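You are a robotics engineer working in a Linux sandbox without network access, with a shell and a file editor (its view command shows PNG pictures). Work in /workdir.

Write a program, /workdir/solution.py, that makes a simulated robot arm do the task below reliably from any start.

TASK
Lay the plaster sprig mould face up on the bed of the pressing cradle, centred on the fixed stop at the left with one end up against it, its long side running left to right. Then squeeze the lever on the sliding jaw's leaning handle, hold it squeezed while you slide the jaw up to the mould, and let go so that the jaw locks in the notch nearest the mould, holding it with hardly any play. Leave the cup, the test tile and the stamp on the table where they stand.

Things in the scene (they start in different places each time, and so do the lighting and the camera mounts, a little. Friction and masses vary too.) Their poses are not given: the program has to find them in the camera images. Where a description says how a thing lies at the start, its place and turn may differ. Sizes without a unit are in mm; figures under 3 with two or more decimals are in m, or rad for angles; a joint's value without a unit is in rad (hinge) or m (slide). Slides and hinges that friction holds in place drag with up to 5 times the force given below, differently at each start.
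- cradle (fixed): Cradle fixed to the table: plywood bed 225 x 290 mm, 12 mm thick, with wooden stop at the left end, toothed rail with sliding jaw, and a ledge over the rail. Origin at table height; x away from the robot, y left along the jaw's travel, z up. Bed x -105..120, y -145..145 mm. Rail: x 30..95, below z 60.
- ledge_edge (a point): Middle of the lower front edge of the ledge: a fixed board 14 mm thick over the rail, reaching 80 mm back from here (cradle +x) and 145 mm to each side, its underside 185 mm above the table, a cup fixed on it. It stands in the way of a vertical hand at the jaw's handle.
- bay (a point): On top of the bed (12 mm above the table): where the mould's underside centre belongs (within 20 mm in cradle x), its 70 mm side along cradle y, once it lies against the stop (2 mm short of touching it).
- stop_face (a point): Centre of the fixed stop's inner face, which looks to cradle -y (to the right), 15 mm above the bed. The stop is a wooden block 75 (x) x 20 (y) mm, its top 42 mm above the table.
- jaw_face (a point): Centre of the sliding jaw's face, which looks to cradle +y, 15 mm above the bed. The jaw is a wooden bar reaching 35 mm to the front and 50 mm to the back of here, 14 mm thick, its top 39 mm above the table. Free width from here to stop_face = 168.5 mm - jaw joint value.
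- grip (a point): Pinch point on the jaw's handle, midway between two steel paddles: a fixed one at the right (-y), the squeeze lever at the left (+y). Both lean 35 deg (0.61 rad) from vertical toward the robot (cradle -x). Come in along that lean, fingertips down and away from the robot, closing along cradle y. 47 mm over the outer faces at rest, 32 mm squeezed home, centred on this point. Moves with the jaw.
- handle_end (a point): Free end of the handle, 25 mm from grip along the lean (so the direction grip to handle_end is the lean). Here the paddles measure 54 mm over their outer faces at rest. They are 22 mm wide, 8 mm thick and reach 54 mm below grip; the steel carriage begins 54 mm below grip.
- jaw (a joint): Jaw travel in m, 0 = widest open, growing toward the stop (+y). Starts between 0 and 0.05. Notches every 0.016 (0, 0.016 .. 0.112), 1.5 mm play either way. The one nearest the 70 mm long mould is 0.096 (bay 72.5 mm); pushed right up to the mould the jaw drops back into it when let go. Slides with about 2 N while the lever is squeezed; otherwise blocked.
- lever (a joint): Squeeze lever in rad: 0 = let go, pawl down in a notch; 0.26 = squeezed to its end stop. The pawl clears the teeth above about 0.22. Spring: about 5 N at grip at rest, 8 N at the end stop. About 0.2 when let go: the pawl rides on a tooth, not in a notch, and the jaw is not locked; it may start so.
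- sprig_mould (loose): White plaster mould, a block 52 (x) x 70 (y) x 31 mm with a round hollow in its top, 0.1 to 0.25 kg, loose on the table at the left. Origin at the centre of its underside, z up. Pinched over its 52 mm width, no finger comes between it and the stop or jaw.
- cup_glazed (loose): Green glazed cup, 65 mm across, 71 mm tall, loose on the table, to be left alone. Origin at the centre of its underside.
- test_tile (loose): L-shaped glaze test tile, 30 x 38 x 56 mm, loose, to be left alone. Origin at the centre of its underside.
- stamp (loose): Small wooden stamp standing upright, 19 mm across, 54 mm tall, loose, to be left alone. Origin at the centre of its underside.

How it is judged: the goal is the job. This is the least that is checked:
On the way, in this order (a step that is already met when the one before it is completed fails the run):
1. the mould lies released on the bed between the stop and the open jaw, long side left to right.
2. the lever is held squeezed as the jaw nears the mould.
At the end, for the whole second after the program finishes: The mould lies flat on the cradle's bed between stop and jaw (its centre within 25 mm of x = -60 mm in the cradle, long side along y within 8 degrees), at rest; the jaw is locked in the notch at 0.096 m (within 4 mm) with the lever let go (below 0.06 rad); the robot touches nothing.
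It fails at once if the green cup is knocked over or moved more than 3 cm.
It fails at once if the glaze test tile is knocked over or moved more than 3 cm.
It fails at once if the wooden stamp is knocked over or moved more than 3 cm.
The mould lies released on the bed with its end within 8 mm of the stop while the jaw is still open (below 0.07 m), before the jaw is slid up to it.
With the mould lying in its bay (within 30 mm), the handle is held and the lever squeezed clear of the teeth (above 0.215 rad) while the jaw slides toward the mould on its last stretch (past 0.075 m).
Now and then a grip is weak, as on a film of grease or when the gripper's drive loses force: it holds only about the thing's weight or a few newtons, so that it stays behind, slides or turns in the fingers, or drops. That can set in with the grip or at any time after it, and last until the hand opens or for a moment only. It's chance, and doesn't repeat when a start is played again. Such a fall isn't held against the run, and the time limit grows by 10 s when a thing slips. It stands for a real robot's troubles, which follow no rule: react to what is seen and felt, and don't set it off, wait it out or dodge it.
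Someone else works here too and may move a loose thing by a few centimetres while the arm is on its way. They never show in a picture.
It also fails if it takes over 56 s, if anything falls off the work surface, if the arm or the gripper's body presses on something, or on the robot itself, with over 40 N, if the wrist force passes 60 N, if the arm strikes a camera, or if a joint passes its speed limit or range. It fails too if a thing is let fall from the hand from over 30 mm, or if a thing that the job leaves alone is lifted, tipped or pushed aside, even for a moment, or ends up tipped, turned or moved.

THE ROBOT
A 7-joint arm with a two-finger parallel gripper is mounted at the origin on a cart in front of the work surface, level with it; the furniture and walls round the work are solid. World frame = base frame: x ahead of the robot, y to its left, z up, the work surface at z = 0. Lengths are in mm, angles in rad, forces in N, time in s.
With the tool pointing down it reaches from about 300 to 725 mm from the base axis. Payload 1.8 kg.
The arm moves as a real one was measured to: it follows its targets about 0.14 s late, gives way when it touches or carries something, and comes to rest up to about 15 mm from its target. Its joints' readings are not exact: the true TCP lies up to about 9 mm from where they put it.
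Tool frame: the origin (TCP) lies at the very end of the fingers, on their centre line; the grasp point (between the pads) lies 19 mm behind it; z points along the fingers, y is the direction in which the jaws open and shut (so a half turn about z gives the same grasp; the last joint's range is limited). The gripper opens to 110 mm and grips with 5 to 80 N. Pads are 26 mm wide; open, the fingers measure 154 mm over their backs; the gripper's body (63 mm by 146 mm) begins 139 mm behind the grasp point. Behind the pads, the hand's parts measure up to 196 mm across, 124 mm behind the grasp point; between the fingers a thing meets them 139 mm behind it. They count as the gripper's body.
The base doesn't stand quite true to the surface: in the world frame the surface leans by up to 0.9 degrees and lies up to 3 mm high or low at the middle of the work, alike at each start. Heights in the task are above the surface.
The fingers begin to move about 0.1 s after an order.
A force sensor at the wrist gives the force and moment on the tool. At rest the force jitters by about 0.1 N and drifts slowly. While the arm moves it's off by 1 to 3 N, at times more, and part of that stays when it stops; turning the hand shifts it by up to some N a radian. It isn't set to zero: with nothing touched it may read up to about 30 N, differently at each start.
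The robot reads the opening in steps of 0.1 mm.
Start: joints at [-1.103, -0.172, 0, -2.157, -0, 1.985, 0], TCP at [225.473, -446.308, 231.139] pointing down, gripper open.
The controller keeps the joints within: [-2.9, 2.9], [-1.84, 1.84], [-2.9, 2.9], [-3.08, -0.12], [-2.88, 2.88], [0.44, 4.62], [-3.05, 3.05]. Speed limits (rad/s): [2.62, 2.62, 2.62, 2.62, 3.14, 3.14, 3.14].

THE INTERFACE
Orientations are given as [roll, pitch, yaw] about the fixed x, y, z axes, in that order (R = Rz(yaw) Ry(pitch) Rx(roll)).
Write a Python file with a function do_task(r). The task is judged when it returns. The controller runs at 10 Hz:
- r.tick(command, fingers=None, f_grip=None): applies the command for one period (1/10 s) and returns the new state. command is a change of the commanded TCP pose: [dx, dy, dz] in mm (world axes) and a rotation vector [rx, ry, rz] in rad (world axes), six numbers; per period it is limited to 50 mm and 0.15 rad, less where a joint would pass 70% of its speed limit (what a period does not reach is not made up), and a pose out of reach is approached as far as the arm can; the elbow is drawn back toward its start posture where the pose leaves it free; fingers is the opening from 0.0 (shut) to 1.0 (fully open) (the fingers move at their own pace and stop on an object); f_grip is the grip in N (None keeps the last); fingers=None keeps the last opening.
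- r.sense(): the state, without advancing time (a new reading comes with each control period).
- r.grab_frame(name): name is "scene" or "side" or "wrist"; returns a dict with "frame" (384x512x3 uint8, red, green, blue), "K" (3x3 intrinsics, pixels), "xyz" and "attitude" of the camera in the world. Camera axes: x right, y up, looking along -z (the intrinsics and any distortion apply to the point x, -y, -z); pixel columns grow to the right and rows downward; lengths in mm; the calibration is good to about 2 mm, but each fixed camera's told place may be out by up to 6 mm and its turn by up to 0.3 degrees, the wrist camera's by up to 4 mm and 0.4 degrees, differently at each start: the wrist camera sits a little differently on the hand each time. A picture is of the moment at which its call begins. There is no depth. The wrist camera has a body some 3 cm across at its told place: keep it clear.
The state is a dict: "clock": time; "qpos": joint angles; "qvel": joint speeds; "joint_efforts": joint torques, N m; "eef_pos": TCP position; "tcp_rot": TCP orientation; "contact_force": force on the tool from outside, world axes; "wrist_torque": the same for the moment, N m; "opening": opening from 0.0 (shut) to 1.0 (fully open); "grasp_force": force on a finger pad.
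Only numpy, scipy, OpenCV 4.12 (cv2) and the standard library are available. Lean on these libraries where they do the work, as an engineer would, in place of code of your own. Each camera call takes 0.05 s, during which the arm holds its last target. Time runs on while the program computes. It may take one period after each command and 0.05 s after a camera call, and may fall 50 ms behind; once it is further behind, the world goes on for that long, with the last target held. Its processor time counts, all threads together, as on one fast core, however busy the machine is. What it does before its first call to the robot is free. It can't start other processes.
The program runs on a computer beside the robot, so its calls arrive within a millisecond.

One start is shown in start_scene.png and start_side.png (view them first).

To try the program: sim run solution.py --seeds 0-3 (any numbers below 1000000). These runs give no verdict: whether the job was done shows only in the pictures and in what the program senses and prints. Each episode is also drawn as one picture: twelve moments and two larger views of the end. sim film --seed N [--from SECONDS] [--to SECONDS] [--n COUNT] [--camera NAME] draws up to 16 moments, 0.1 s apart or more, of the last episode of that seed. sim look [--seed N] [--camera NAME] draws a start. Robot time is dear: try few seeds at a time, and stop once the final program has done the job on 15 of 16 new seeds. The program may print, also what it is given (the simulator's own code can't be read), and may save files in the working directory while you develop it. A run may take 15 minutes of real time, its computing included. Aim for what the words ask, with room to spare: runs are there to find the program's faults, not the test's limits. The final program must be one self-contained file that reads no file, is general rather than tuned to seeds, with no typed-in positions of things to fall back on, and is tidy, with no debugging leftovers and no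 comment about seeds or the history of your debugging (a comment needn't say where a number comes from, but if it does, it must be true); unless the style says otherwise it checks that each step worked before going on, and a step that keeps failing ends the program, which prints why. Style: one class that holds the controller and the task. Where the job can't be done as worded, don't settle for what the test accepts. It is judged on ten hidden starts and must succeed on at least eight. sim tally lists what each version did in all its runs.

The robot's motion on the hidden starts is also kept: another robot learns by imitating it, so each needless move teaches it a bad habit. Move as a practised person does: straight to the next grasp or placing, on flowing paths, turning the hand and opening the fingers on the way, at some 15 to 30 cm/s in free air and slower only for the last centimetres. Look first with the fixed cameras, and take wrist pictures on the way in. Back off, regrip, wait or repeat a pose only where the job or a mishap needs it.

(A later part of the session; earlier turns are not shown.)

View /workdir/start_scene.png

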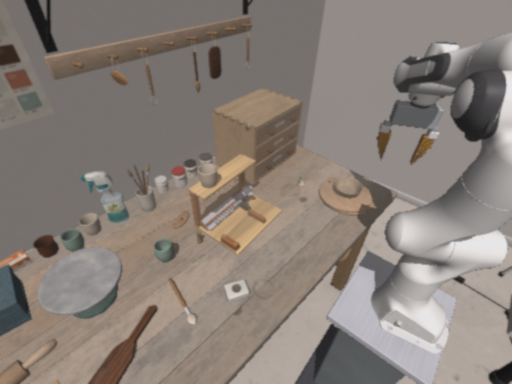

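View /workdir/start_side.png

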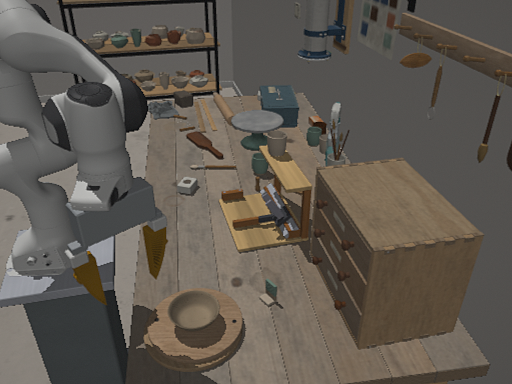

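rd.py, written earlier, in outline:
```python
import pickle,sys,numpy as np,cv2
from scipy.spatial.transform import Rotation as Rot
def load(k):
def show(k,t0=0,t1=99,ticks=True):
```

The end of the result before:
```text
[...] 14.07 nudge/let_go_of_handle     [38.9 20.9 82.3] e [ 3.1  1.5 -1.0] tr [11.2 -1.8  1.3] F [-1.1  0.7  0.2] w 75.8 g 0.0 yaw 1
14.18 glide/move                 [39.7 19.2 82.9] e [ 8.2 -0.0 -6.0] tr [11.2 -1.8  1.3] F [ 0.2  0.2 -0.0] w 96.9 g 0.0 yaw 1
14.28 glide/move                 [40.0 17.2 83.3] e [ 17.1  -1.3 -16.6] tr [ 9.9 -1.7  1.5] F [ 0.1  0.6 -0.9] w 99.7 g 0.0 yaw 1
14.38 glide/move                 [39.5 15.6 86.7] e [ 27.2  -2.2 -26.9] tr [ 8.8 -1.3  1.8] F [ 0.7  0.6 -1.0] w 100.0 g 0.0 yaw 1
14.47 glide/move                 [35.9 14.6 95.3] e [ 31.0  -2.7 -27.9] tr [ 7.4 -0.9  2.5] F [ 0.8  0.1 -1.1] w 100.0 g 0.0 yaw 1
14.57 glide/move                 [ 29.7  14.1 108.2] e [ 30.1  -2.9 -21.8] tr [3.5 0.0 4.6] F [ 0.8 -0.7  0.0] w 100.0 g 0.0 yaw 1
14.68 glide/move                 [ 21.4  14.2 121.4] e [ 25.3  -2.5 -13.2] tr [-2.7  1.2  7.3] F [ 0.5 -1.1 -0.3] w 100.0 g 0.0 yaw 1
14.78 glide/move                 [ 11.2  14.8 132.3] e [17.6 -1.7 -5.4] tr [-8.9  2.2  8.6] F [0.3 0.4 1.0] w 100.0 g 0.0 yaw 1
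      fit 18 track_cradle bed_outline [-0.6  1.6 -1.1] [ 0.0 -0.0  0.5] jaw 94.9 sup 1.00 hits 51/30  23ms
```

```bash
cd /workdir; python3 -c "
import rd,cv2,numpy as np
rd.sheet(1,range(3,19),cols=4,s=.95)
cv2.imwrite('z1.png',np.vstack([cv2.imread(f'pics/film_10_{k}.png')[675:] for k in (1,2,3)]))"; python3 rd.py 2 0 99 x; python3 rd.py 3 0 99 x;python3 rd.py 2 11.5 | grep -v fit;python3 rd.py 3 6.5 | grep -v fit
```

View /workdir/z0.png

View /workdir/z1.png

```text
      fit 0 calibrate_wrist_camera finger_outline [-271.2 -466.4  228.5] [179.9  -0.3 -55.8] jaw 0.0 sup 0.96 hits 54/0  28ms
      fit 2 find_cradle cradle_outline [-4.5  8.0 -6.6] [-0.1 -0.0  0.2] jaw 30.6 sup 0.75 hits 353/91  119ms
      fit 2 find_mould mould_outline [-139.1  328.2    7.3] [-0.3  0.0  7.6] jaw 0.0 sup 0.90 hits 162/0  43ms
      fit 2 find_mould mould_outline [110.8 341.5   9.4] [-0.1  0.2 77.4] jaw 0.0 sup 0.24 hits 43/0  47ms
      fit 2 find_mould mould_outline [ 53.6 108.9  11.9] [-0.1  0.3 81.7] jaw 0.0 sup 0.37 hits 67/0  47ms
      fit 3 track_cradle bed_outline [ 1.4  0.8 -3.8] [-0.1 -0.0  0.3] jaw 32.4 sup 0.96 hits 86/50  31ms
      fit 4 track_mould mould_outline [-133.3  329.9    8.2] [-0.3  0.0  8.8] jaw 0.0 sup 1.00 hits 90/0  11ms
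      fit 5 track_mould mould_outline [-119.3  322.3    7.4] [-0.3  0.0  8.9] jaw 0.0 sup 0.28 hits 25/0  19ms
      fit 5 find_mould mould_outline [-115.9  322.4    8.8] [-0.3  0.1  9.1] jaw 0.0 sup 1.00 hits 90/0  15ms
      fit 6 track_mould mould_outline [-116.4  321.6    8.8] [-0.3  0.1  9.0] jaw 0.0 sup 1.00 hits 90/0  11ms
      fit 7 track_mould mould_outline [-116.7  320.8    9.1] [-0.3  0.1  9.1] jaw 0.0 sup 1.00 hits 90/0  15ms
      fit 8 track_mould_in_hand mould_outline [-114.2  321.9   16.4] [ 0.6 -0.3  8.2] jaw 0.0 sup 0.91 hits 59/0  19ms
      fit 9 track_mould_in_hand mould_outline [-107.3  307.2   67.4] [ 0.7 -0.5  7.6] jaw 0.0 sup 0.94 hits 61/0  16ms
      fit 10 track_mould_in_hand mould_outline [-91.9 242.9  78.2] [ 0.3 -0.1  5.6] jaw 0.0 sup 0.91 hits 59/0  20ms
      fit 11 track_mould_in_hand mould_outline [-78.6 176.4  77.6] [-0.1  0.2  3.4] jaw 0.0 sup 1.00 hits 65/0  15ms
      fit 11 track_cradle bed_outline [-0.5  3.2  0.2] [-0.0  0.0 -0.3] jaw 32.4 sup 0.88 hits 51/0  24ms
      fit 12 track_mould_in_hand mould_outline [-65.4 114.9  79.9] [0.2 0.2 0.6] jaw 0.0 sup 0.98 hits 64/0  16ms
      fit 12 track_cradle bed_outline [-0.7  0.6 -4.0] [-0.1  0.0  0.1] jaw 31.5 sup 0.98 hits 62/48  27ms
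      fit 13 track_mould mould_outline [-65.9  92.9  26.3] [ 0.1 -0.1  0.5] jaw 0.0 sup 0.99 hits 89/0  12ms
      fit 13 track_cradle bed_outline [-0.5  4.7 -2.8] [-0.1  0.0  0.3] jaw 28.1 sup 0.95 hits 83/48  35ms
      fit 14 track_mould mould_outline [-67.1  91.7  24.0] [ 0.1 -0.1  0.9] jaw 0.0 sup 1.00 hits 51/0  12ms
      fit 14 track_cradle bed_outline [-0.8 -0.1 -1.9] [-0.1  0.0  0.4] jaw 31.6 sup 0.97 hits 60/29  28ms
      fit 15 track_cradle bed_outline [-0.3 -0.5 -0.1] [-0.1 -0.0  0.3] jaw 31.4 sup 0.95 hits 71/44  31ms
      fit 16 track_cradle bed_outline [ 0.0 -0.0  0.0] [ 0.0  0.0 -0.0] jaw 30.8 sup 0.95 hits 80/44  24ms
      fit 17 track_cradle bed_outline [-1.6  2.8 -0.7] [ 0.0 -0.0  0.1] jaw 96.5 sup 1.00 hits 51/30  28ms
      fit 0 calibrate_wrist_camera finger_outline [-405.2 -385.2  226.0] [179.8   0.1 -70.7] jaw 0.0 sup 1.00 hits 56/0  23ms
      fit 2 find_cradle cradle_outline [  0.6  -0.2 -12.0] [-0.1 -0.1 -0.2] jaw 13.8 sup 0.86 hits 412/100  75ms
      fit 2 find_mould mould_outline [-22.5 260.0   2.0] [  0.1  -0.2 124.5] jaw 0.0 sup 1.00 hits 180/0  23ms
      fit 2 find_mould mould_outline [73.2 86.9  4.2] [0.1 0.2 0.8] jaw 0.0 sup 0.43 hits 78/0  37ms
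      fit 2 find_mould mould_outline [128.3 303.2  11.9] [ 0.2 -0.0 59.2] jaw 0.0 sup 0.33 hits 60/0  36ms
      fit 3 track_cradle bed_outline [ 1.6  0.7 -0.0] [ 0.0 -0.0  0.1] jaw 14.4 sup 0.97 hits 139/49  27ms
      fit 4 track_mould mould_outline [-23.0 263.0   8.5] [  0.1  -0.2 123.6] jaw 0.0 sup 0.99 hits 77/0  15ms
      fit 5 track_mould mould_outline [-23.2 262.6  10.8] [  0.1  -0.2 123.7] jaw 0.0 sup 0.99 hits 89/0  11ms
      fit 6 track_mould mould_outline [-23.1 262.4  11.5] [  0.0  -0.2 123.4] jaw 0.0 sup 1.00 hits 90/0  11ms
      fit 7 track_mould_in_hand mould_outline [-21.6 260.2  16.2] [ -0.3   0.7 123.3] jaw 0.0 sup 1.00 hits 65/0  16ms
      fit 8 track_mould_in_hand mould_outline [-20.6 251.9  68.0] [ -0.3   0.9 125.7] jaw 0.0 sup 1.00 hits 65/0  16ms
      fit 9 track_mould_in_hand mould_outline [-25.8 216.3  83.2] [  0.4   0.8 137.5] jaw 0.0 sup 0.89 hits 58/0  19ms
      fit 10 track_mould_in_hand mould_outline [-37.2 174.9  81.3] [  0.6  -0.1 150.1] jaw 0.0 sup 0.89 hits 58/0  27ms
      fit 10 track_cradle bed_outline [-0.1  7.4 -3.0] [ 0.0 -0.0  0.1] jaw 18.2 sup 0.42 hits 11/2  59ms
      fit 11 track_mould_in_hand mould_outline [-46.0 136.1  82.6] [  0.3  -0.2 162.7] jaw 0.0 sup 0.88 hits 57/0  23ms
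      fit 11 track_cradle bed_outline [1.8 1.6 0.2] [-0.0 -0.0 -0.1] jaw 14.5 sup 0.70 hits 39/19  35ms
      fit 12 track_mould_in_hand mould_outline [-54.4  97.7  79.0] [  0.1  -0.3 175.0] jaw 0.0 sup 0.88 hits 57/0  31ms
      fit 12 track_cradle bed_outline [ 2.4  1.3 -0.8] [ 0.0  0.0 -0.4] jaw 13.4 sup 0.93 hits 100/50  27ms
      fit 13 track_mould mould_outline [-61.2  90.2  23.9] [  -0.1    0.0 -179.7] jaw 0.0 sup 0.87 hits 78/0  15ms
      fit 13 track_cradle bed_outline [ 2.5  1.1 -0.6] [-0.0  0.0 -0.4] jaw 13.5 sup 0.71 hits 80/27  27ms
      fit 14 track_mould mould_outline [-63.2  90.5  25.0] [  -0.1    0.0 -179.8] jaw 0.0 sup 1.00 hits 83/0  14ms
      fit 14 track_cradle bed_outline [1.2 0.0 0.4] [-0.0  0.0 -0.0] jaw 14.6 sup 0.94 hits 101/43  28ms
      fit 15 track_cradle bed_outline [ 0.6 -0.1 -0.4] [-0.1 -0.0 -0.1] jaw 14.1 sup 1.00 hits 103/46  24ms
      fit 16 track_cradle bed_outline [0.0 0.0 0.0] [-0.0  0.0  0.0] jaw 14.6 sup 0.98 hits 94/46  27ms
      fit 17 track_cradle bed_outline [-0.3  3.2 -0.8] [ 0.0 -0.0  0.4] jaw 95.9 sup 1.00 hits 51/29  28ms
11.55 close_fingers/take_handle  [ 36.9 -42.6  83.2] e [ 6.0  6.1 -1.2] tr [11.7  0.9  1.6] F [-6.0  1.2  5.7] w 29.6 g 30.1 yaw -7
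11.65 nudge/slide_jaw            [ 36.9 -42.5  83.2] e [ 6.0  0.2 -1.3] tr [11.7  0.9  1.6] F [-6.3 -0.9  6.4] w 29.6 g 30.0 yaw -7
11.75 nudge/slide_jaw            [ 36.9 -42.4  83.2] e [  6.0 -11.6  -1.3] tr [11.7  0.9  1.6] F [-6.3 -4.2  7.0] w 29.6 g 30.0 yaw -7
11.85 nudge/slide_jaw            [ 36.8 -41.8  83.1] e [  6.0 -24.6  -1.3] tr [11.7  0.9  1.6] F [-4.5 -7.8  6.0] w 29.8 g 30.1 yaw -7
11.95 nudge/slide_jaw            [ 36.8 -36.9  83.2] e [  5.9 -33.0  -1.2] tr [11.7  0.9  1.6] F [-3.3 -7.7  5.2] w 29.9 g 30.2 yaw -7
12.05 nudge/slide_jaw            [ 36.6 -26.4  83.3] e [  5.8 -34.9  -1.1] tr [11.7  0.9  1.6] F [ 1.0 -7.2 -1.4] w 29.9 g 30.2 yaw -7
12.15 nudge/slide_jaw            [ 36.5 -14.4  83.3] e [  5.7 -32.8  -1.2] tr [11.7  0.9  1.6] F [ 1.0 -5.7 -1.2] w 29.9 g 30.2 yaw -7
12.25 nudge/slide_jaw            [36.4 -3.6 83.2] e [  5.5 -29.4  -1.2] tr [11.7  0.9  1.6] F [ 1.2 -6.5 -0.8] w 29.9 g 30.2 yaw -7
12.35 nudge/slide_jaw            [36.3  4.9 83.2] e [  5.4 -25.8  -1.3] tr [11.7  0.9  1.6] F [ 0.0 -5.9 -0.0] w 29.9 g 30.2 yaw -7
12.45 nudge/slide_jaw            [36.2 11.0 83.1] e [  5.3 -22.8  -1.3] tr [11.7  0.9  1.6] F [ 0.0 -5.9 -0.1] w 29.9 g 30.2 yaw -7
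12.55 nudge/slide_jaw            [36.2 14.9 83.1] e [  5.3 -21.5  -1.3] tr [11.7  0.9  1.6] F [-0.0 -6.5 -0.6] w 29.9 g 30.2 yaw -7
12.65 nudge/slide_jaw            [36.2 17.3 83.1] e [  5.3 -21.6  -1.3] tr [11.7  0.9  1.6] F [-0.3 -6.3  0.0] w 29.9 g 30.2 yaw -7
12.75 nudge/slide_jaw            [36.1 19.2 83.1] e [  5.3 -22.1  -1.3] tr [11.7  0.9  1.6] F [ 0.2 -6.0 -0.0] w 29.9 g 30.2 yaw -7
12.85 nudge/slide_jaw            [36.1 20.6 83.1] e [  5.2 -23.3  -1.4] tr [11.7  0.9  1.6] F [-0.5 -7.5 -0.1] w 29.9 g 30.3 yaw -7
12.95 nudge/slide_jaw            [36.1 20.6 83.0] e [  5.2 -25.8  -1.4] tr [11.7  0.9  1.6] F [-0.3 -9.1 -0.1] w 30.0 g 30.3 yaw -7
13.05 nudge/slide_jaw            [36.1 20.6 83.0] e [  5.2 -28.3  -1.4] tr [11.7  0.9  1.6] F [-0.4 -9.5  0.0] w 30.1 g 30.4 yaw -7
13.15 nudge/let_go_of_handle     [36.1 20.3 83.0] e [ 0.0 -0.3 -0.0] tr [11.7  0.9  1.6] F [-3.3 -4.2  1.5] w 30.1 g 30.4 yaw -7
13.25 nudge/let_go_of_handle     [36.3 23.0 82.9] e [ 0.2  2.5 -0.1] tr [11.7  0.9  1.6] F [-2.4  1.8  1.6] w 37.1 g 4.9 yaw -7
13.35 nudge/let_go_of_handle     [37.4 24.6 82.6] e [ 1.3  4.0 -0.4] tr [11.7  0.9  1.6] F [-0.3  3.8 -1.9] w 43.1 g 2.0 yaw -7
13.45 nudge/let_go_of_handle     [38.2 26.9 82.0] e [ 2.1  6.3 -1.0] tr [11.7  0.9  1.6] F [-0.1  3.8 -1.6] w 49.2 g 1.8 yaw -7
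13.55 nudge/let_go_of_handle     [39.0 27.8 81.7] e [ 2.9  7.3 -1.3] tr [11.7  0.9  1.6] F [-0.1  1.2 -0.4] w 75.8 g 0.0 yaw -7
13.65 glide/move                 [40.2 25.7 82.4] e [ 8.4  5.5 -6.2] tr [11.7  0.9  1.6] F [0.5 0.5 0.5] w 96.9 g 0.0 yaw -7
13.75 glide/move                 [41.1 23.4 83.2] e [ 17.8   4.1 -16.4] tr [10.3 -0.8  1.8] F [ 0.1  0.4 -1.2] w 99.7 g 0.0 yaw -7
13.85 glide/move                 [41.3 21.7 87.1] e [ 28.7   3.4 -26.3] tr [ 9.0 -1.4  2.1] F [ 1.0 -0.0 -1.7] w 100.0 g 0.0 yaw -7
13.95 glide/move                 [38.1 20.1 96.2] e [ 33.1   2.5 -26.8] tr [ 7.6 -1.6  2.7] F [ 0.7  0.9 -0.5] w 100.0 g 0.0 yaw -7
14.05 glide/move                 [ 31.7  19.3 109.0] e [ 31.9   2.2 -20.8] tr [ 3.2 -1.9  4.5] F [1.0 0.7 0.5] w 100.0 g 0.0 yaw -7
14.15 glide/move                 [ 22.6  18.9 121.9] e [ 26.5   2.2 -12.6] tr [-3.6 -2.2  6.8] F [1.6 0.6 0.8] w 100.0 g 0.0 yaw -7
14.25 glide/move                 [ 11.7  18.5 132.3] e [18.1  2.0 -5.4] tr [-10.1  -2.8   7.9] F [-0.0  0.9  0.5] w 100.0 g 0.0 yaw -7
6.52 glide/carry_mould          [-42.8 149.0  77.2] e [ 6.3 16.1 -3.0] tr [-3.4  0.3  6.4] F [-0.0  1.4 -2.0] w 49.5 g 40.0 yaw 83
6.62 glide/carry_mould          [-45.5 137.8  77.1] e [ 6.2 17.8 -2.2] tr [-3.6  0.5  6.7] F [-0.0  2.7 -3.0] w 49.5 g 40.0 yaw 87
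6.77 glide/carry_mould          [-49.5 120.3  76.4] e [ 4.8 13.3 -1.3] tr [-3.7  0.7  6.9] F [-0.2  1.0 -1.6] w 49.5 g 40.0 yaw 91
6.87 glide/carry_mould          [-51.9 110.0  75.4] e [ 5.1 15.9  0.7] tr [-3.8  0.9  7.1] F [ 1.2  2.6 -2.0] w 49.5 g 40.0 yaw 95
6.97 glide/carry_mould          [-54.2  99.2  73.1] e [ 4.4 12.7  8.6] tr [-3.9  1.1  7.3] F [-1.5  2.5 -0.3] w 49.5 g 40.0 yaw 98
7.12 glide/carry_mould          [-57.9  86.4  65.8] e [-0.9 -1.3 15.7] tr [-4.0  1.4  7.6] F [-0.7  1.9 -1.2] w 49.5 g 40.0 yaw 97
7.22 glide/carry_mould          [-60.1  84.7  59.7] e [-3.1 -3.0 19.2] tr [-4.0  1.8  7.8] F [-0.1  1.7 -2.2] w 49.5 g 40.0 yaw 97
7.32 glide/carry_mould          [-61.9  85.1  52.0] e [-4.9 -2.5 18.1] tr [-3.3  2.5  6.9] F [-0.9  0.8 -1.8] w 49.5 g 40.0 yaw 97
7.42 glide/carry_mould          [-62.9  85.7  43.7] e [-5.9 -1.9 14.4] tr [-1.7  3.4  5.3] F [-0.5  1.2 -2.3] w 49.5 g 40.0 yaw 97
7.52 glide/carry_mould          [-62.8  86.5  36.1] e [-5.7 -1.2  7.7] tr [0.4 4.0 3.5] F [-0.3  1.5 -1.9] w 49.5 g 40.0 yaw 97
7.62 nudge/seat_mould           [-62.7  87.1  30.0] e [-5.7 -3.5  4.1] tr [2.4 4.4 2.3] F [-0.7  1.3 -2.9] w 49.5 g 40.0 yaw 97
7.72 nudge/seat_mould           [-62.6  88.1  25.6] e [-5.6 -5.6  2.2] tr [2.4 4.4 2.3] F [ 0.1  1.2 -1.8] w 49.5 g 40.0 yaw 97
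7.82 nudge/seat_mould           [-62.4  90.1  22.7] e [-5.4 -6.5  1.8] tr [2.4 4.4 2.3] F [-0.7  1.5 -1.0] w 49.5 g 40.0 yaw 97
7.92 nudge/seat_mould           [-62.1  92.4  20.8] e [-5.1 -7.2  2.4] tr [2.4 4.4 2.3] F [-0.9 -5.6 -0.3] w 49.5 g 40.0 yaw 97
8.02 nudge/seat_mould           [-61.8  92.3  19.7] e [-4.9 -7.4  3.8] tr [2.4 4.4 2.3] F [-0.4 -2.3 -0.5] w 49.5 g 40.0 yaw 97
8.12 nudge/seat_mould           [-61.7  92.4  19.2] e [-4.7 -7.3  5.8] tr [2.4 4.4 2.3] F [-1.6 -2.0  2.2] w 49.5 g 40.0 yaw 97
8.22 nudge/seat_mould           [-61.7  92.4  19.2] e [-4.7 -7.3  8.3] tr [2.4 4.4 2.3] F [-1.9 -1.9  2.8] w 49.5 g 40.0 yaw 97
8.32 nudge/seat_mould           [-61.5  92.4  19.0] e [-4.5 -7.2 10.6] tr [2.4 4.4 2.3] F [-2.6 -1.8  4.0] w 49.5 g 40.0 yaw 97
8.42 nudge/seat_mould           [-61.4  92.4  18.9] e [ 0.1 -0.0 -0.1] tr [2.4 4.4 2.3] F [-2.5 -0.2  5.2] w 49.5 g 40.0 yaw 97
8.52 nudge/seat_mould           [-61.3  92.6  18.9] e [ 0.2  0.1 -0.1] tr [2.4 4.4 2.3] F [-0.3  1.5 -0.1] w 66.1 g 0.0 yaw 97
8.62 glide/line_up_with_handle  [-61.3  92.7  18.9] e [ 0.2  0.3 -7.1] tr [2.4 4.4 2.3] F [-0.3  1.5 -0.4] w 69.5 g 0.0 yaw 97
8.72 glide/line_up_with_handle  [-60.1  92.8  19.9] e [  1.3   0.4 -20.1] tr [2.3 4.4 2.3] F [-0.5  1.4 -1.6] w 70.0 g 0.0 yaw 97
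8.82 glide/line_up_with_handle  [-58.7  92.7  25.6] e [  2.6   0.3 -35.4] tr [2.1 4.3 2.5] F [-0.2  0.8 -2.2] w 70.0 g 0.0 yaw 97
8.92 glide/line_up_with_handle  [-57.7  92.4  39.8] e [  3.6   0.0 -49.1] tr [1.9 4.3 2.9] F [-1.8  2.3 -3.2] w 70.0 g 0.0 yaw 97
9.07 glide/line_up_with_handle  [-54.4  91.8  74.8] e [  6.5   0.4 -42.7] tr [1.8 4.3 3.0] F [ 0.3  1.6 -1.3] w 70.0 g 0.0 yaw 97
9.17 glide/line_up_with_handle  [-53.0  90.9  99.9] e [  5.7   8.6 -32.4] tr [1.6 4.3 3.2] F [-0.1  2.4 -0.2] w 70.0 g 0.0 yaw 91
9.27 glide/line_up_with_handle  [-49.7  86.2 122.1] e [  6.7  14.4 -17.7] tr [1.4 4.3 3.3] F [-0.5  2.7  0.1] w 70.0 g 0.0 yaw 85
9.37 glide/line_up_with_handle  [-45.6  78.2 138.0] e [ 8.2 17.0 -6.8] tr [1.2 4.4 3.3] F [-0.2  0.8  1.0] w 70.0 g 0.0 yaw 79
9.47 glide/line_up_with_handle  [-44.1  68.6 146.5] e [ 7.2 18.1 -2.0] tr [0.9 4.4 3.3] F [-0.7  3.0  0.2] w 70.0 g 0.0 yaw 73
9.57 glide/line_up_with_handle  [-42.2  57.9 149.5] e [ 6.6 18.0 -1.7] tr [0.6 4.4 3.1] F [0.4 2.6 1.0] w 70.0 g 0.0 yaw 67
9.67 glide/line_up_with_handle  [-40.2  46.6 150.1] e [ 6.1 17.6 -3.4] tr [0.4 4.4 3.1] F [ 0.8  0.9 -0.4] w 70.0 g 0.0 yaw 61
9.77 glide/line_up_with_handle  [-38.1  35.5 150.2] e [ 5.6 17.3 -5.0] tr [0.1 4.4 3.0] F [0.6 1.5 0.7] w 70.0 g 0.0 yaw 55
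9.87 glide/line_up_with_handle  [-36.0  24.7 150.8] e [ 5.2 17.2 -5.7] tr [-0.1  4.4  3.1] F [1.4 1.3 0.3] w 70.0 g 0.0 yaw 49
9.97 glide/line_up_with_handle  [-33.7  14.2 152.1] e [ 4.8 17.4 -5.5] tr [-0.3  4.5  3.2] F [-0.4  1.8 -1.6] w 70.0 g 0.0 yaw 42
10.07 glide/line_up_with_handle  [-31.4   3.7 153.5] e [ 4.2 17.7 -4.9] tr [-0.6  4.5  3.2] F [ 1.6  1.4 -0.3] w 70.0 g 0.0 yaw 36
10.17 glide/line_up_with_handle  [-29.1  -6.7 154.8] e [ 3.3 18.0 -3.9] tr [-0.8  4.5  3.3] F [0.0 2.1 1.4] w 70.0 g 0.0 yaw 30
10.32 glide/line_up_with_handle  [-27.0 -20.8 155.3] e [ 2.4 14.9 -4.4] tr [-1.0  4.5  3.4] F [ 1.5 -0.2 -0.2] w 70.0 g 0.0 yaw 24
10.42 glide/line_up_with_handle  [-24.2 -28.5 156.0] e [ 0.9 18.0 -2.5] tr [-1.1  4.5  3.5] F [-0.2  1.4 -0.6] w 92.1 g 0.0 yaw 18
10.52 glide/line_up_with_handle  [-20.7 -37.4 156.7] e [-1.1 19.6  1.4] tr [-1.3  4.4  3.5] F [ 1.0 -0.7 -0.9] w 99.1 g 0.0 yaw 12
10.67 glide/line_up_with_handle  [-18.2 -50.2 156.4] e [-6.9 15.0 11.4] tr [-1.4  4.4  3.6] F [-0.6  0.8  0.2] w 100.0 g 0.0 yaw 7
10.77 glide/line_up_with_handle  [-14.8 -55.6 154.0] e [-16.2   9.7  27.0] tr [-1.5  4.2  3.6] F [-1.3  1.3  0.4] w 100.0 g 0.0 yaw 7
10.87 glide/line_up_with_handle  [ -9.8 -59.7 144.6] e [-21.9   5.7  32.8] tr [-1.6  3.8  3.3] F [-1.7  1.0  1.3] w 100.0 g 0.0 yaw 7
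11.02 glide/line_up_with_handle  [ -3.4 -62.1 120.8] e [-22.4   2.8  19.5] tr [-1.3  3.2  2.8] F [-0.6  0.4 -0.2] w 100.0 g 0.0 yaw 7
11.12 glide/line_up_with_handle  [  2.6 -61.8 107.4] e [-21.7   3.1  13.5] tr [1.6 2.5 1.5] F [ 0.6  0.7 -0.1] w 100.0 g 0.0 yaw 7
11.22 glide/line_up_with_handle  [ 10.4 -61.8  97.3] e [-17.6   3.2   8.7] tr [5.7 1.5 1.1] F [ 0.5  1.8 -0.2] w 100.0 g 0.0 yaw 7
11.32 glide/line_up_with_handle  [ 18.8 -62.2  90.2] e [-11.8   2.7   5.4] tr [9.1 0.4 1.8] F [ 0.6  3.1 -0.2] w 100.0 g 0.0 yaw 7
11.42 glide/line_up_with_handle  [ 26.6 -62.9  85.7] e [-4.3  2.1  1.3] tr [11.4 -0.5  2.5] F [ 1.4  1.2 -1.5] w 100.0 g 0.0 yaw 7
11.52 settle/take_handle         [ 32.2 -63.5  83.6] e [ 1.3  1.5 -0.8] tr [12.2 -1.2  3.0] F [ 1.0  0.3 -0.7] w 100.0 g 0.0 yaw 7
11.62 close_fingers/take_handle  [ 35.4 -63.8  83.5] e [ 4.5  1.2 -0.9] tr [11.7 -1.7  3.4] F [ 0.1  0.9 -0.7] w 100.0 g 0.0 yaw 7
11.72 close_fingers/take_handle  [ 36.7 -63.7  84.3] e [ 5.8  1.3 -0.2] tr [11.7 -1.7  3.4] F [ 0.5  0.3 -0.2] w 74.1 g 0.0 yaw 7
11.82 close_fingers/take_handle  [ 37.6 -59.9  84.2] e [ 6.7  5.0 -0.2] tr [11.7 -1.7  3.4] F [-5.0 -3.9  4.3] w 34.4 g 11.2 yaw 7
11.92 close_fingers/take_handle  [ 37.4 -60.0  84.2] e [ 6.5  4.9 -0.2] tr [11.7 -1.7  3.4] F [-5.2  3.2  5.0] w 29.4 g 30.0 yaw 7
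12.02 close_fingers/take_handle  [ 37.4 -60.0  84.2] e [ 6.5  4.9 -0.2] tr [11.7 -1.7  3.4] F [-5.0  2.9  5.2] w 29.4 g 30.0 yaw 7
12.12 nudge/slide_jaw            [ 37.4 -59.9  84.2] e [ 6.6 -1.0 -0.2] tr [11.7 -1.7  3.4] F [-6.0  1.5  5.5] w 29.4 g 30.0 yaw 7
12.22 nudge/slide_jaw            [ 37.5 -59.7  84.2] e [  6.6 -12.8  -0.3] tr [11.7 -1.7  3.4] F [-7.6 -1.8  5.9] w 29.4 g 30.0 yaw 7
12.32 nudge/slide_jaw            [ 37.4 -59.5  84.1] e [  6.6 -28.5  -0.3] tr [11.7 -1.7  3.4] F [-7.9 -5.9  5.3] w 29.4 g 30.0 yaw 7
12.42 nudge/slide_jaw            [ 37.5 -57.6  84.1] e [  6.6 -42.7  -0.3] tr [11.7 -1.7  3.4] F [-8.4 -7.7  6.9] w 29.6 g 30.1 yaw 7
12.52 nudge/slide_jaw            [ 37.5 -48.8  84.1] e [  6.6 -49.9  -0.4] tr [11.7 -1.7  3.4] F [-9.4 -7.1  8.4] w 29.7 g 30.1 yaw 7
12.62 nudge/slide_jaw            [ 37.4 -33.8  84.1] e [  6.5 -49.8  -0.4] tr [11.7 -1.7  3.4] F [-8.3 -7.1  7.1] w 29.7 g 30.1 yaw 7
12.72 nudge/slide_jaw            [ 37.3 -16.4  84.0] e [  6.4 -44.0  -0.4] tr [11.7 -1.7  3.4] F [-9.7 -7.4  8.2] w 29.7 g 30.1 yaw 7
12.82 nudge/slide_jaw            [37.2 -0.3 84.0] e [  6.3 -35.7  -0.4] tr [11.7 -1.7  3.4] F [-7.6 -5.4  6.3] w 29.7 g 30.1 yaw 7
12.92 nudge/slide_jaw            [37.1 11.7 84.1] e [  6.2 -28.0  -0.4] tr [11.7 -1.7  3.4] F [-6.8 -4.8  7.0] w 29.6 g 30.1 yaw 7
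13.02 nudge/slide_jaw            [37.0 18.6 84.1] e [  6.1 -23.6  -0.4] tr [11.7 -1.7  3.4] F [-7.8 -5.4  6.0] w 29.6 g 30.1 yaw 7
13.12 nudge/slide_jaw            [37.0 20.6 84.1] e [  6.2 -24.0  -0.4] tr [11.7 -1.7  3.4] F [-7.6 -5.8  6.5] w 29.6 g 30.1 yaw 7
13.22 nudge/slide_jaw            [37.1 20.7 84.0] e [  6.2 -26.4  -0.4] tr [11.7 -1.7  3.4] F [-7.5 -8.5  6.1] w 29.7 g 30.1 yaw 7
13.32 nudge/slide_jaw            [37.1 20.7 84.0] e [  6.2 -28.9  -0.4] tr [11.7 -1.7  3.4] F [-7.7 -8.8  5.9] w 29.7 g 30.1 yaw 7
13.42 nudge/let_go_of_handle     [37.1 20.4 84.0] e [-0.0 -0.3  0.0] tr [11.7 -1.7  3.4] F [-6.9 -3.5  6.2] w 29.7 g 30.1 yaw 7
13.52 nudge/let_go_of_handle     [37.4 22.8 84.1] e [0.3 2.1 0.1] tr [11.7 -1.7  3.4] F [-3.2  2.4  0.7] w 37.0 g 4.5 yaw 7
13.62 nudge/let_go_of_handle     [38.0 25.2 83.6] e [ 0.9  4.5 -0.4] tr [11.7 -1.7  3.4] F [-0.6  3.3 -1.8] w 43.1 g 2.7 yaw 7
13.72 nudge/let_go_of_handle     [38.7 27.5 82.9] e [ 1.6  6.8 -1.1] tr [11.7 -1.7  3.4] F [ 0.0  4.2 -2.2] w 49.2 g 1.8 yaw 7
13.82 nudge/let_go_of_handle     [39.9 27.9 83.1] e [ 2.8  7.1 -1.0] tr [11.7 -1.7  3.4] F [ 1.0  0.5 -1.1] w 75.8 g 0.0 yaw 7
13.92 glide/move                 [41.4 25.5 84.6] e [ 8.7  5.2 -4.9] tr [11.7 -1.7  3.4] F [0.3 1.0 0.2] w 96.9 g 0.0 yaw 7
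14.02 glide/move                 [42.1 23.0 85.7] e [ 18.2   3.5 -14.6] tr [10.2 -3.3  3.2] F [ 0.3  0.6 -1.4] w 99.7 g 0.0 yaw 7
14.12 glide/move                 [42.3 20.1 89.7] e [ 29.3   1.7 -24.2] tr [ 8.9 -3.8  3.2] F [ 1.5  0.8 -1.5] w 100.0 g 0.0 yaw 7
14.22 glide/move                 [39.0 17.8 98.4] e [ 33.7   0.1 -24.9] tr [ 7.4 -3.8  3.6] F [ 0.7  0.1 -0.3] w 100.0 g 0.0 yaw 7
14.32 glide/move                 [ 32.5  16.5 110.6] e [ 32.6  -0.6 -19.4] tr [ 2.9 -3.5  5.1] F [0.9 1.1 0.0] w 100.0 g 0.0 yaw 7
14.42 glide/move                 [ 23.4  16.4 122.9] e [ 27.3  -0.3 -11.7] tr [-4.0 -3.0  7.0] F [ 0.3  0.8 -0.6] w 100.0 g 0.0 yaw 7
14.52 glide/move                 [ 12.6  17.0 132.9] e [19.0  0.5 -4.8] tr [-10.7  -2.6   7.8] F [-0.0  1.8  0.3] w 100.0 g 0.0 yaw 7
```

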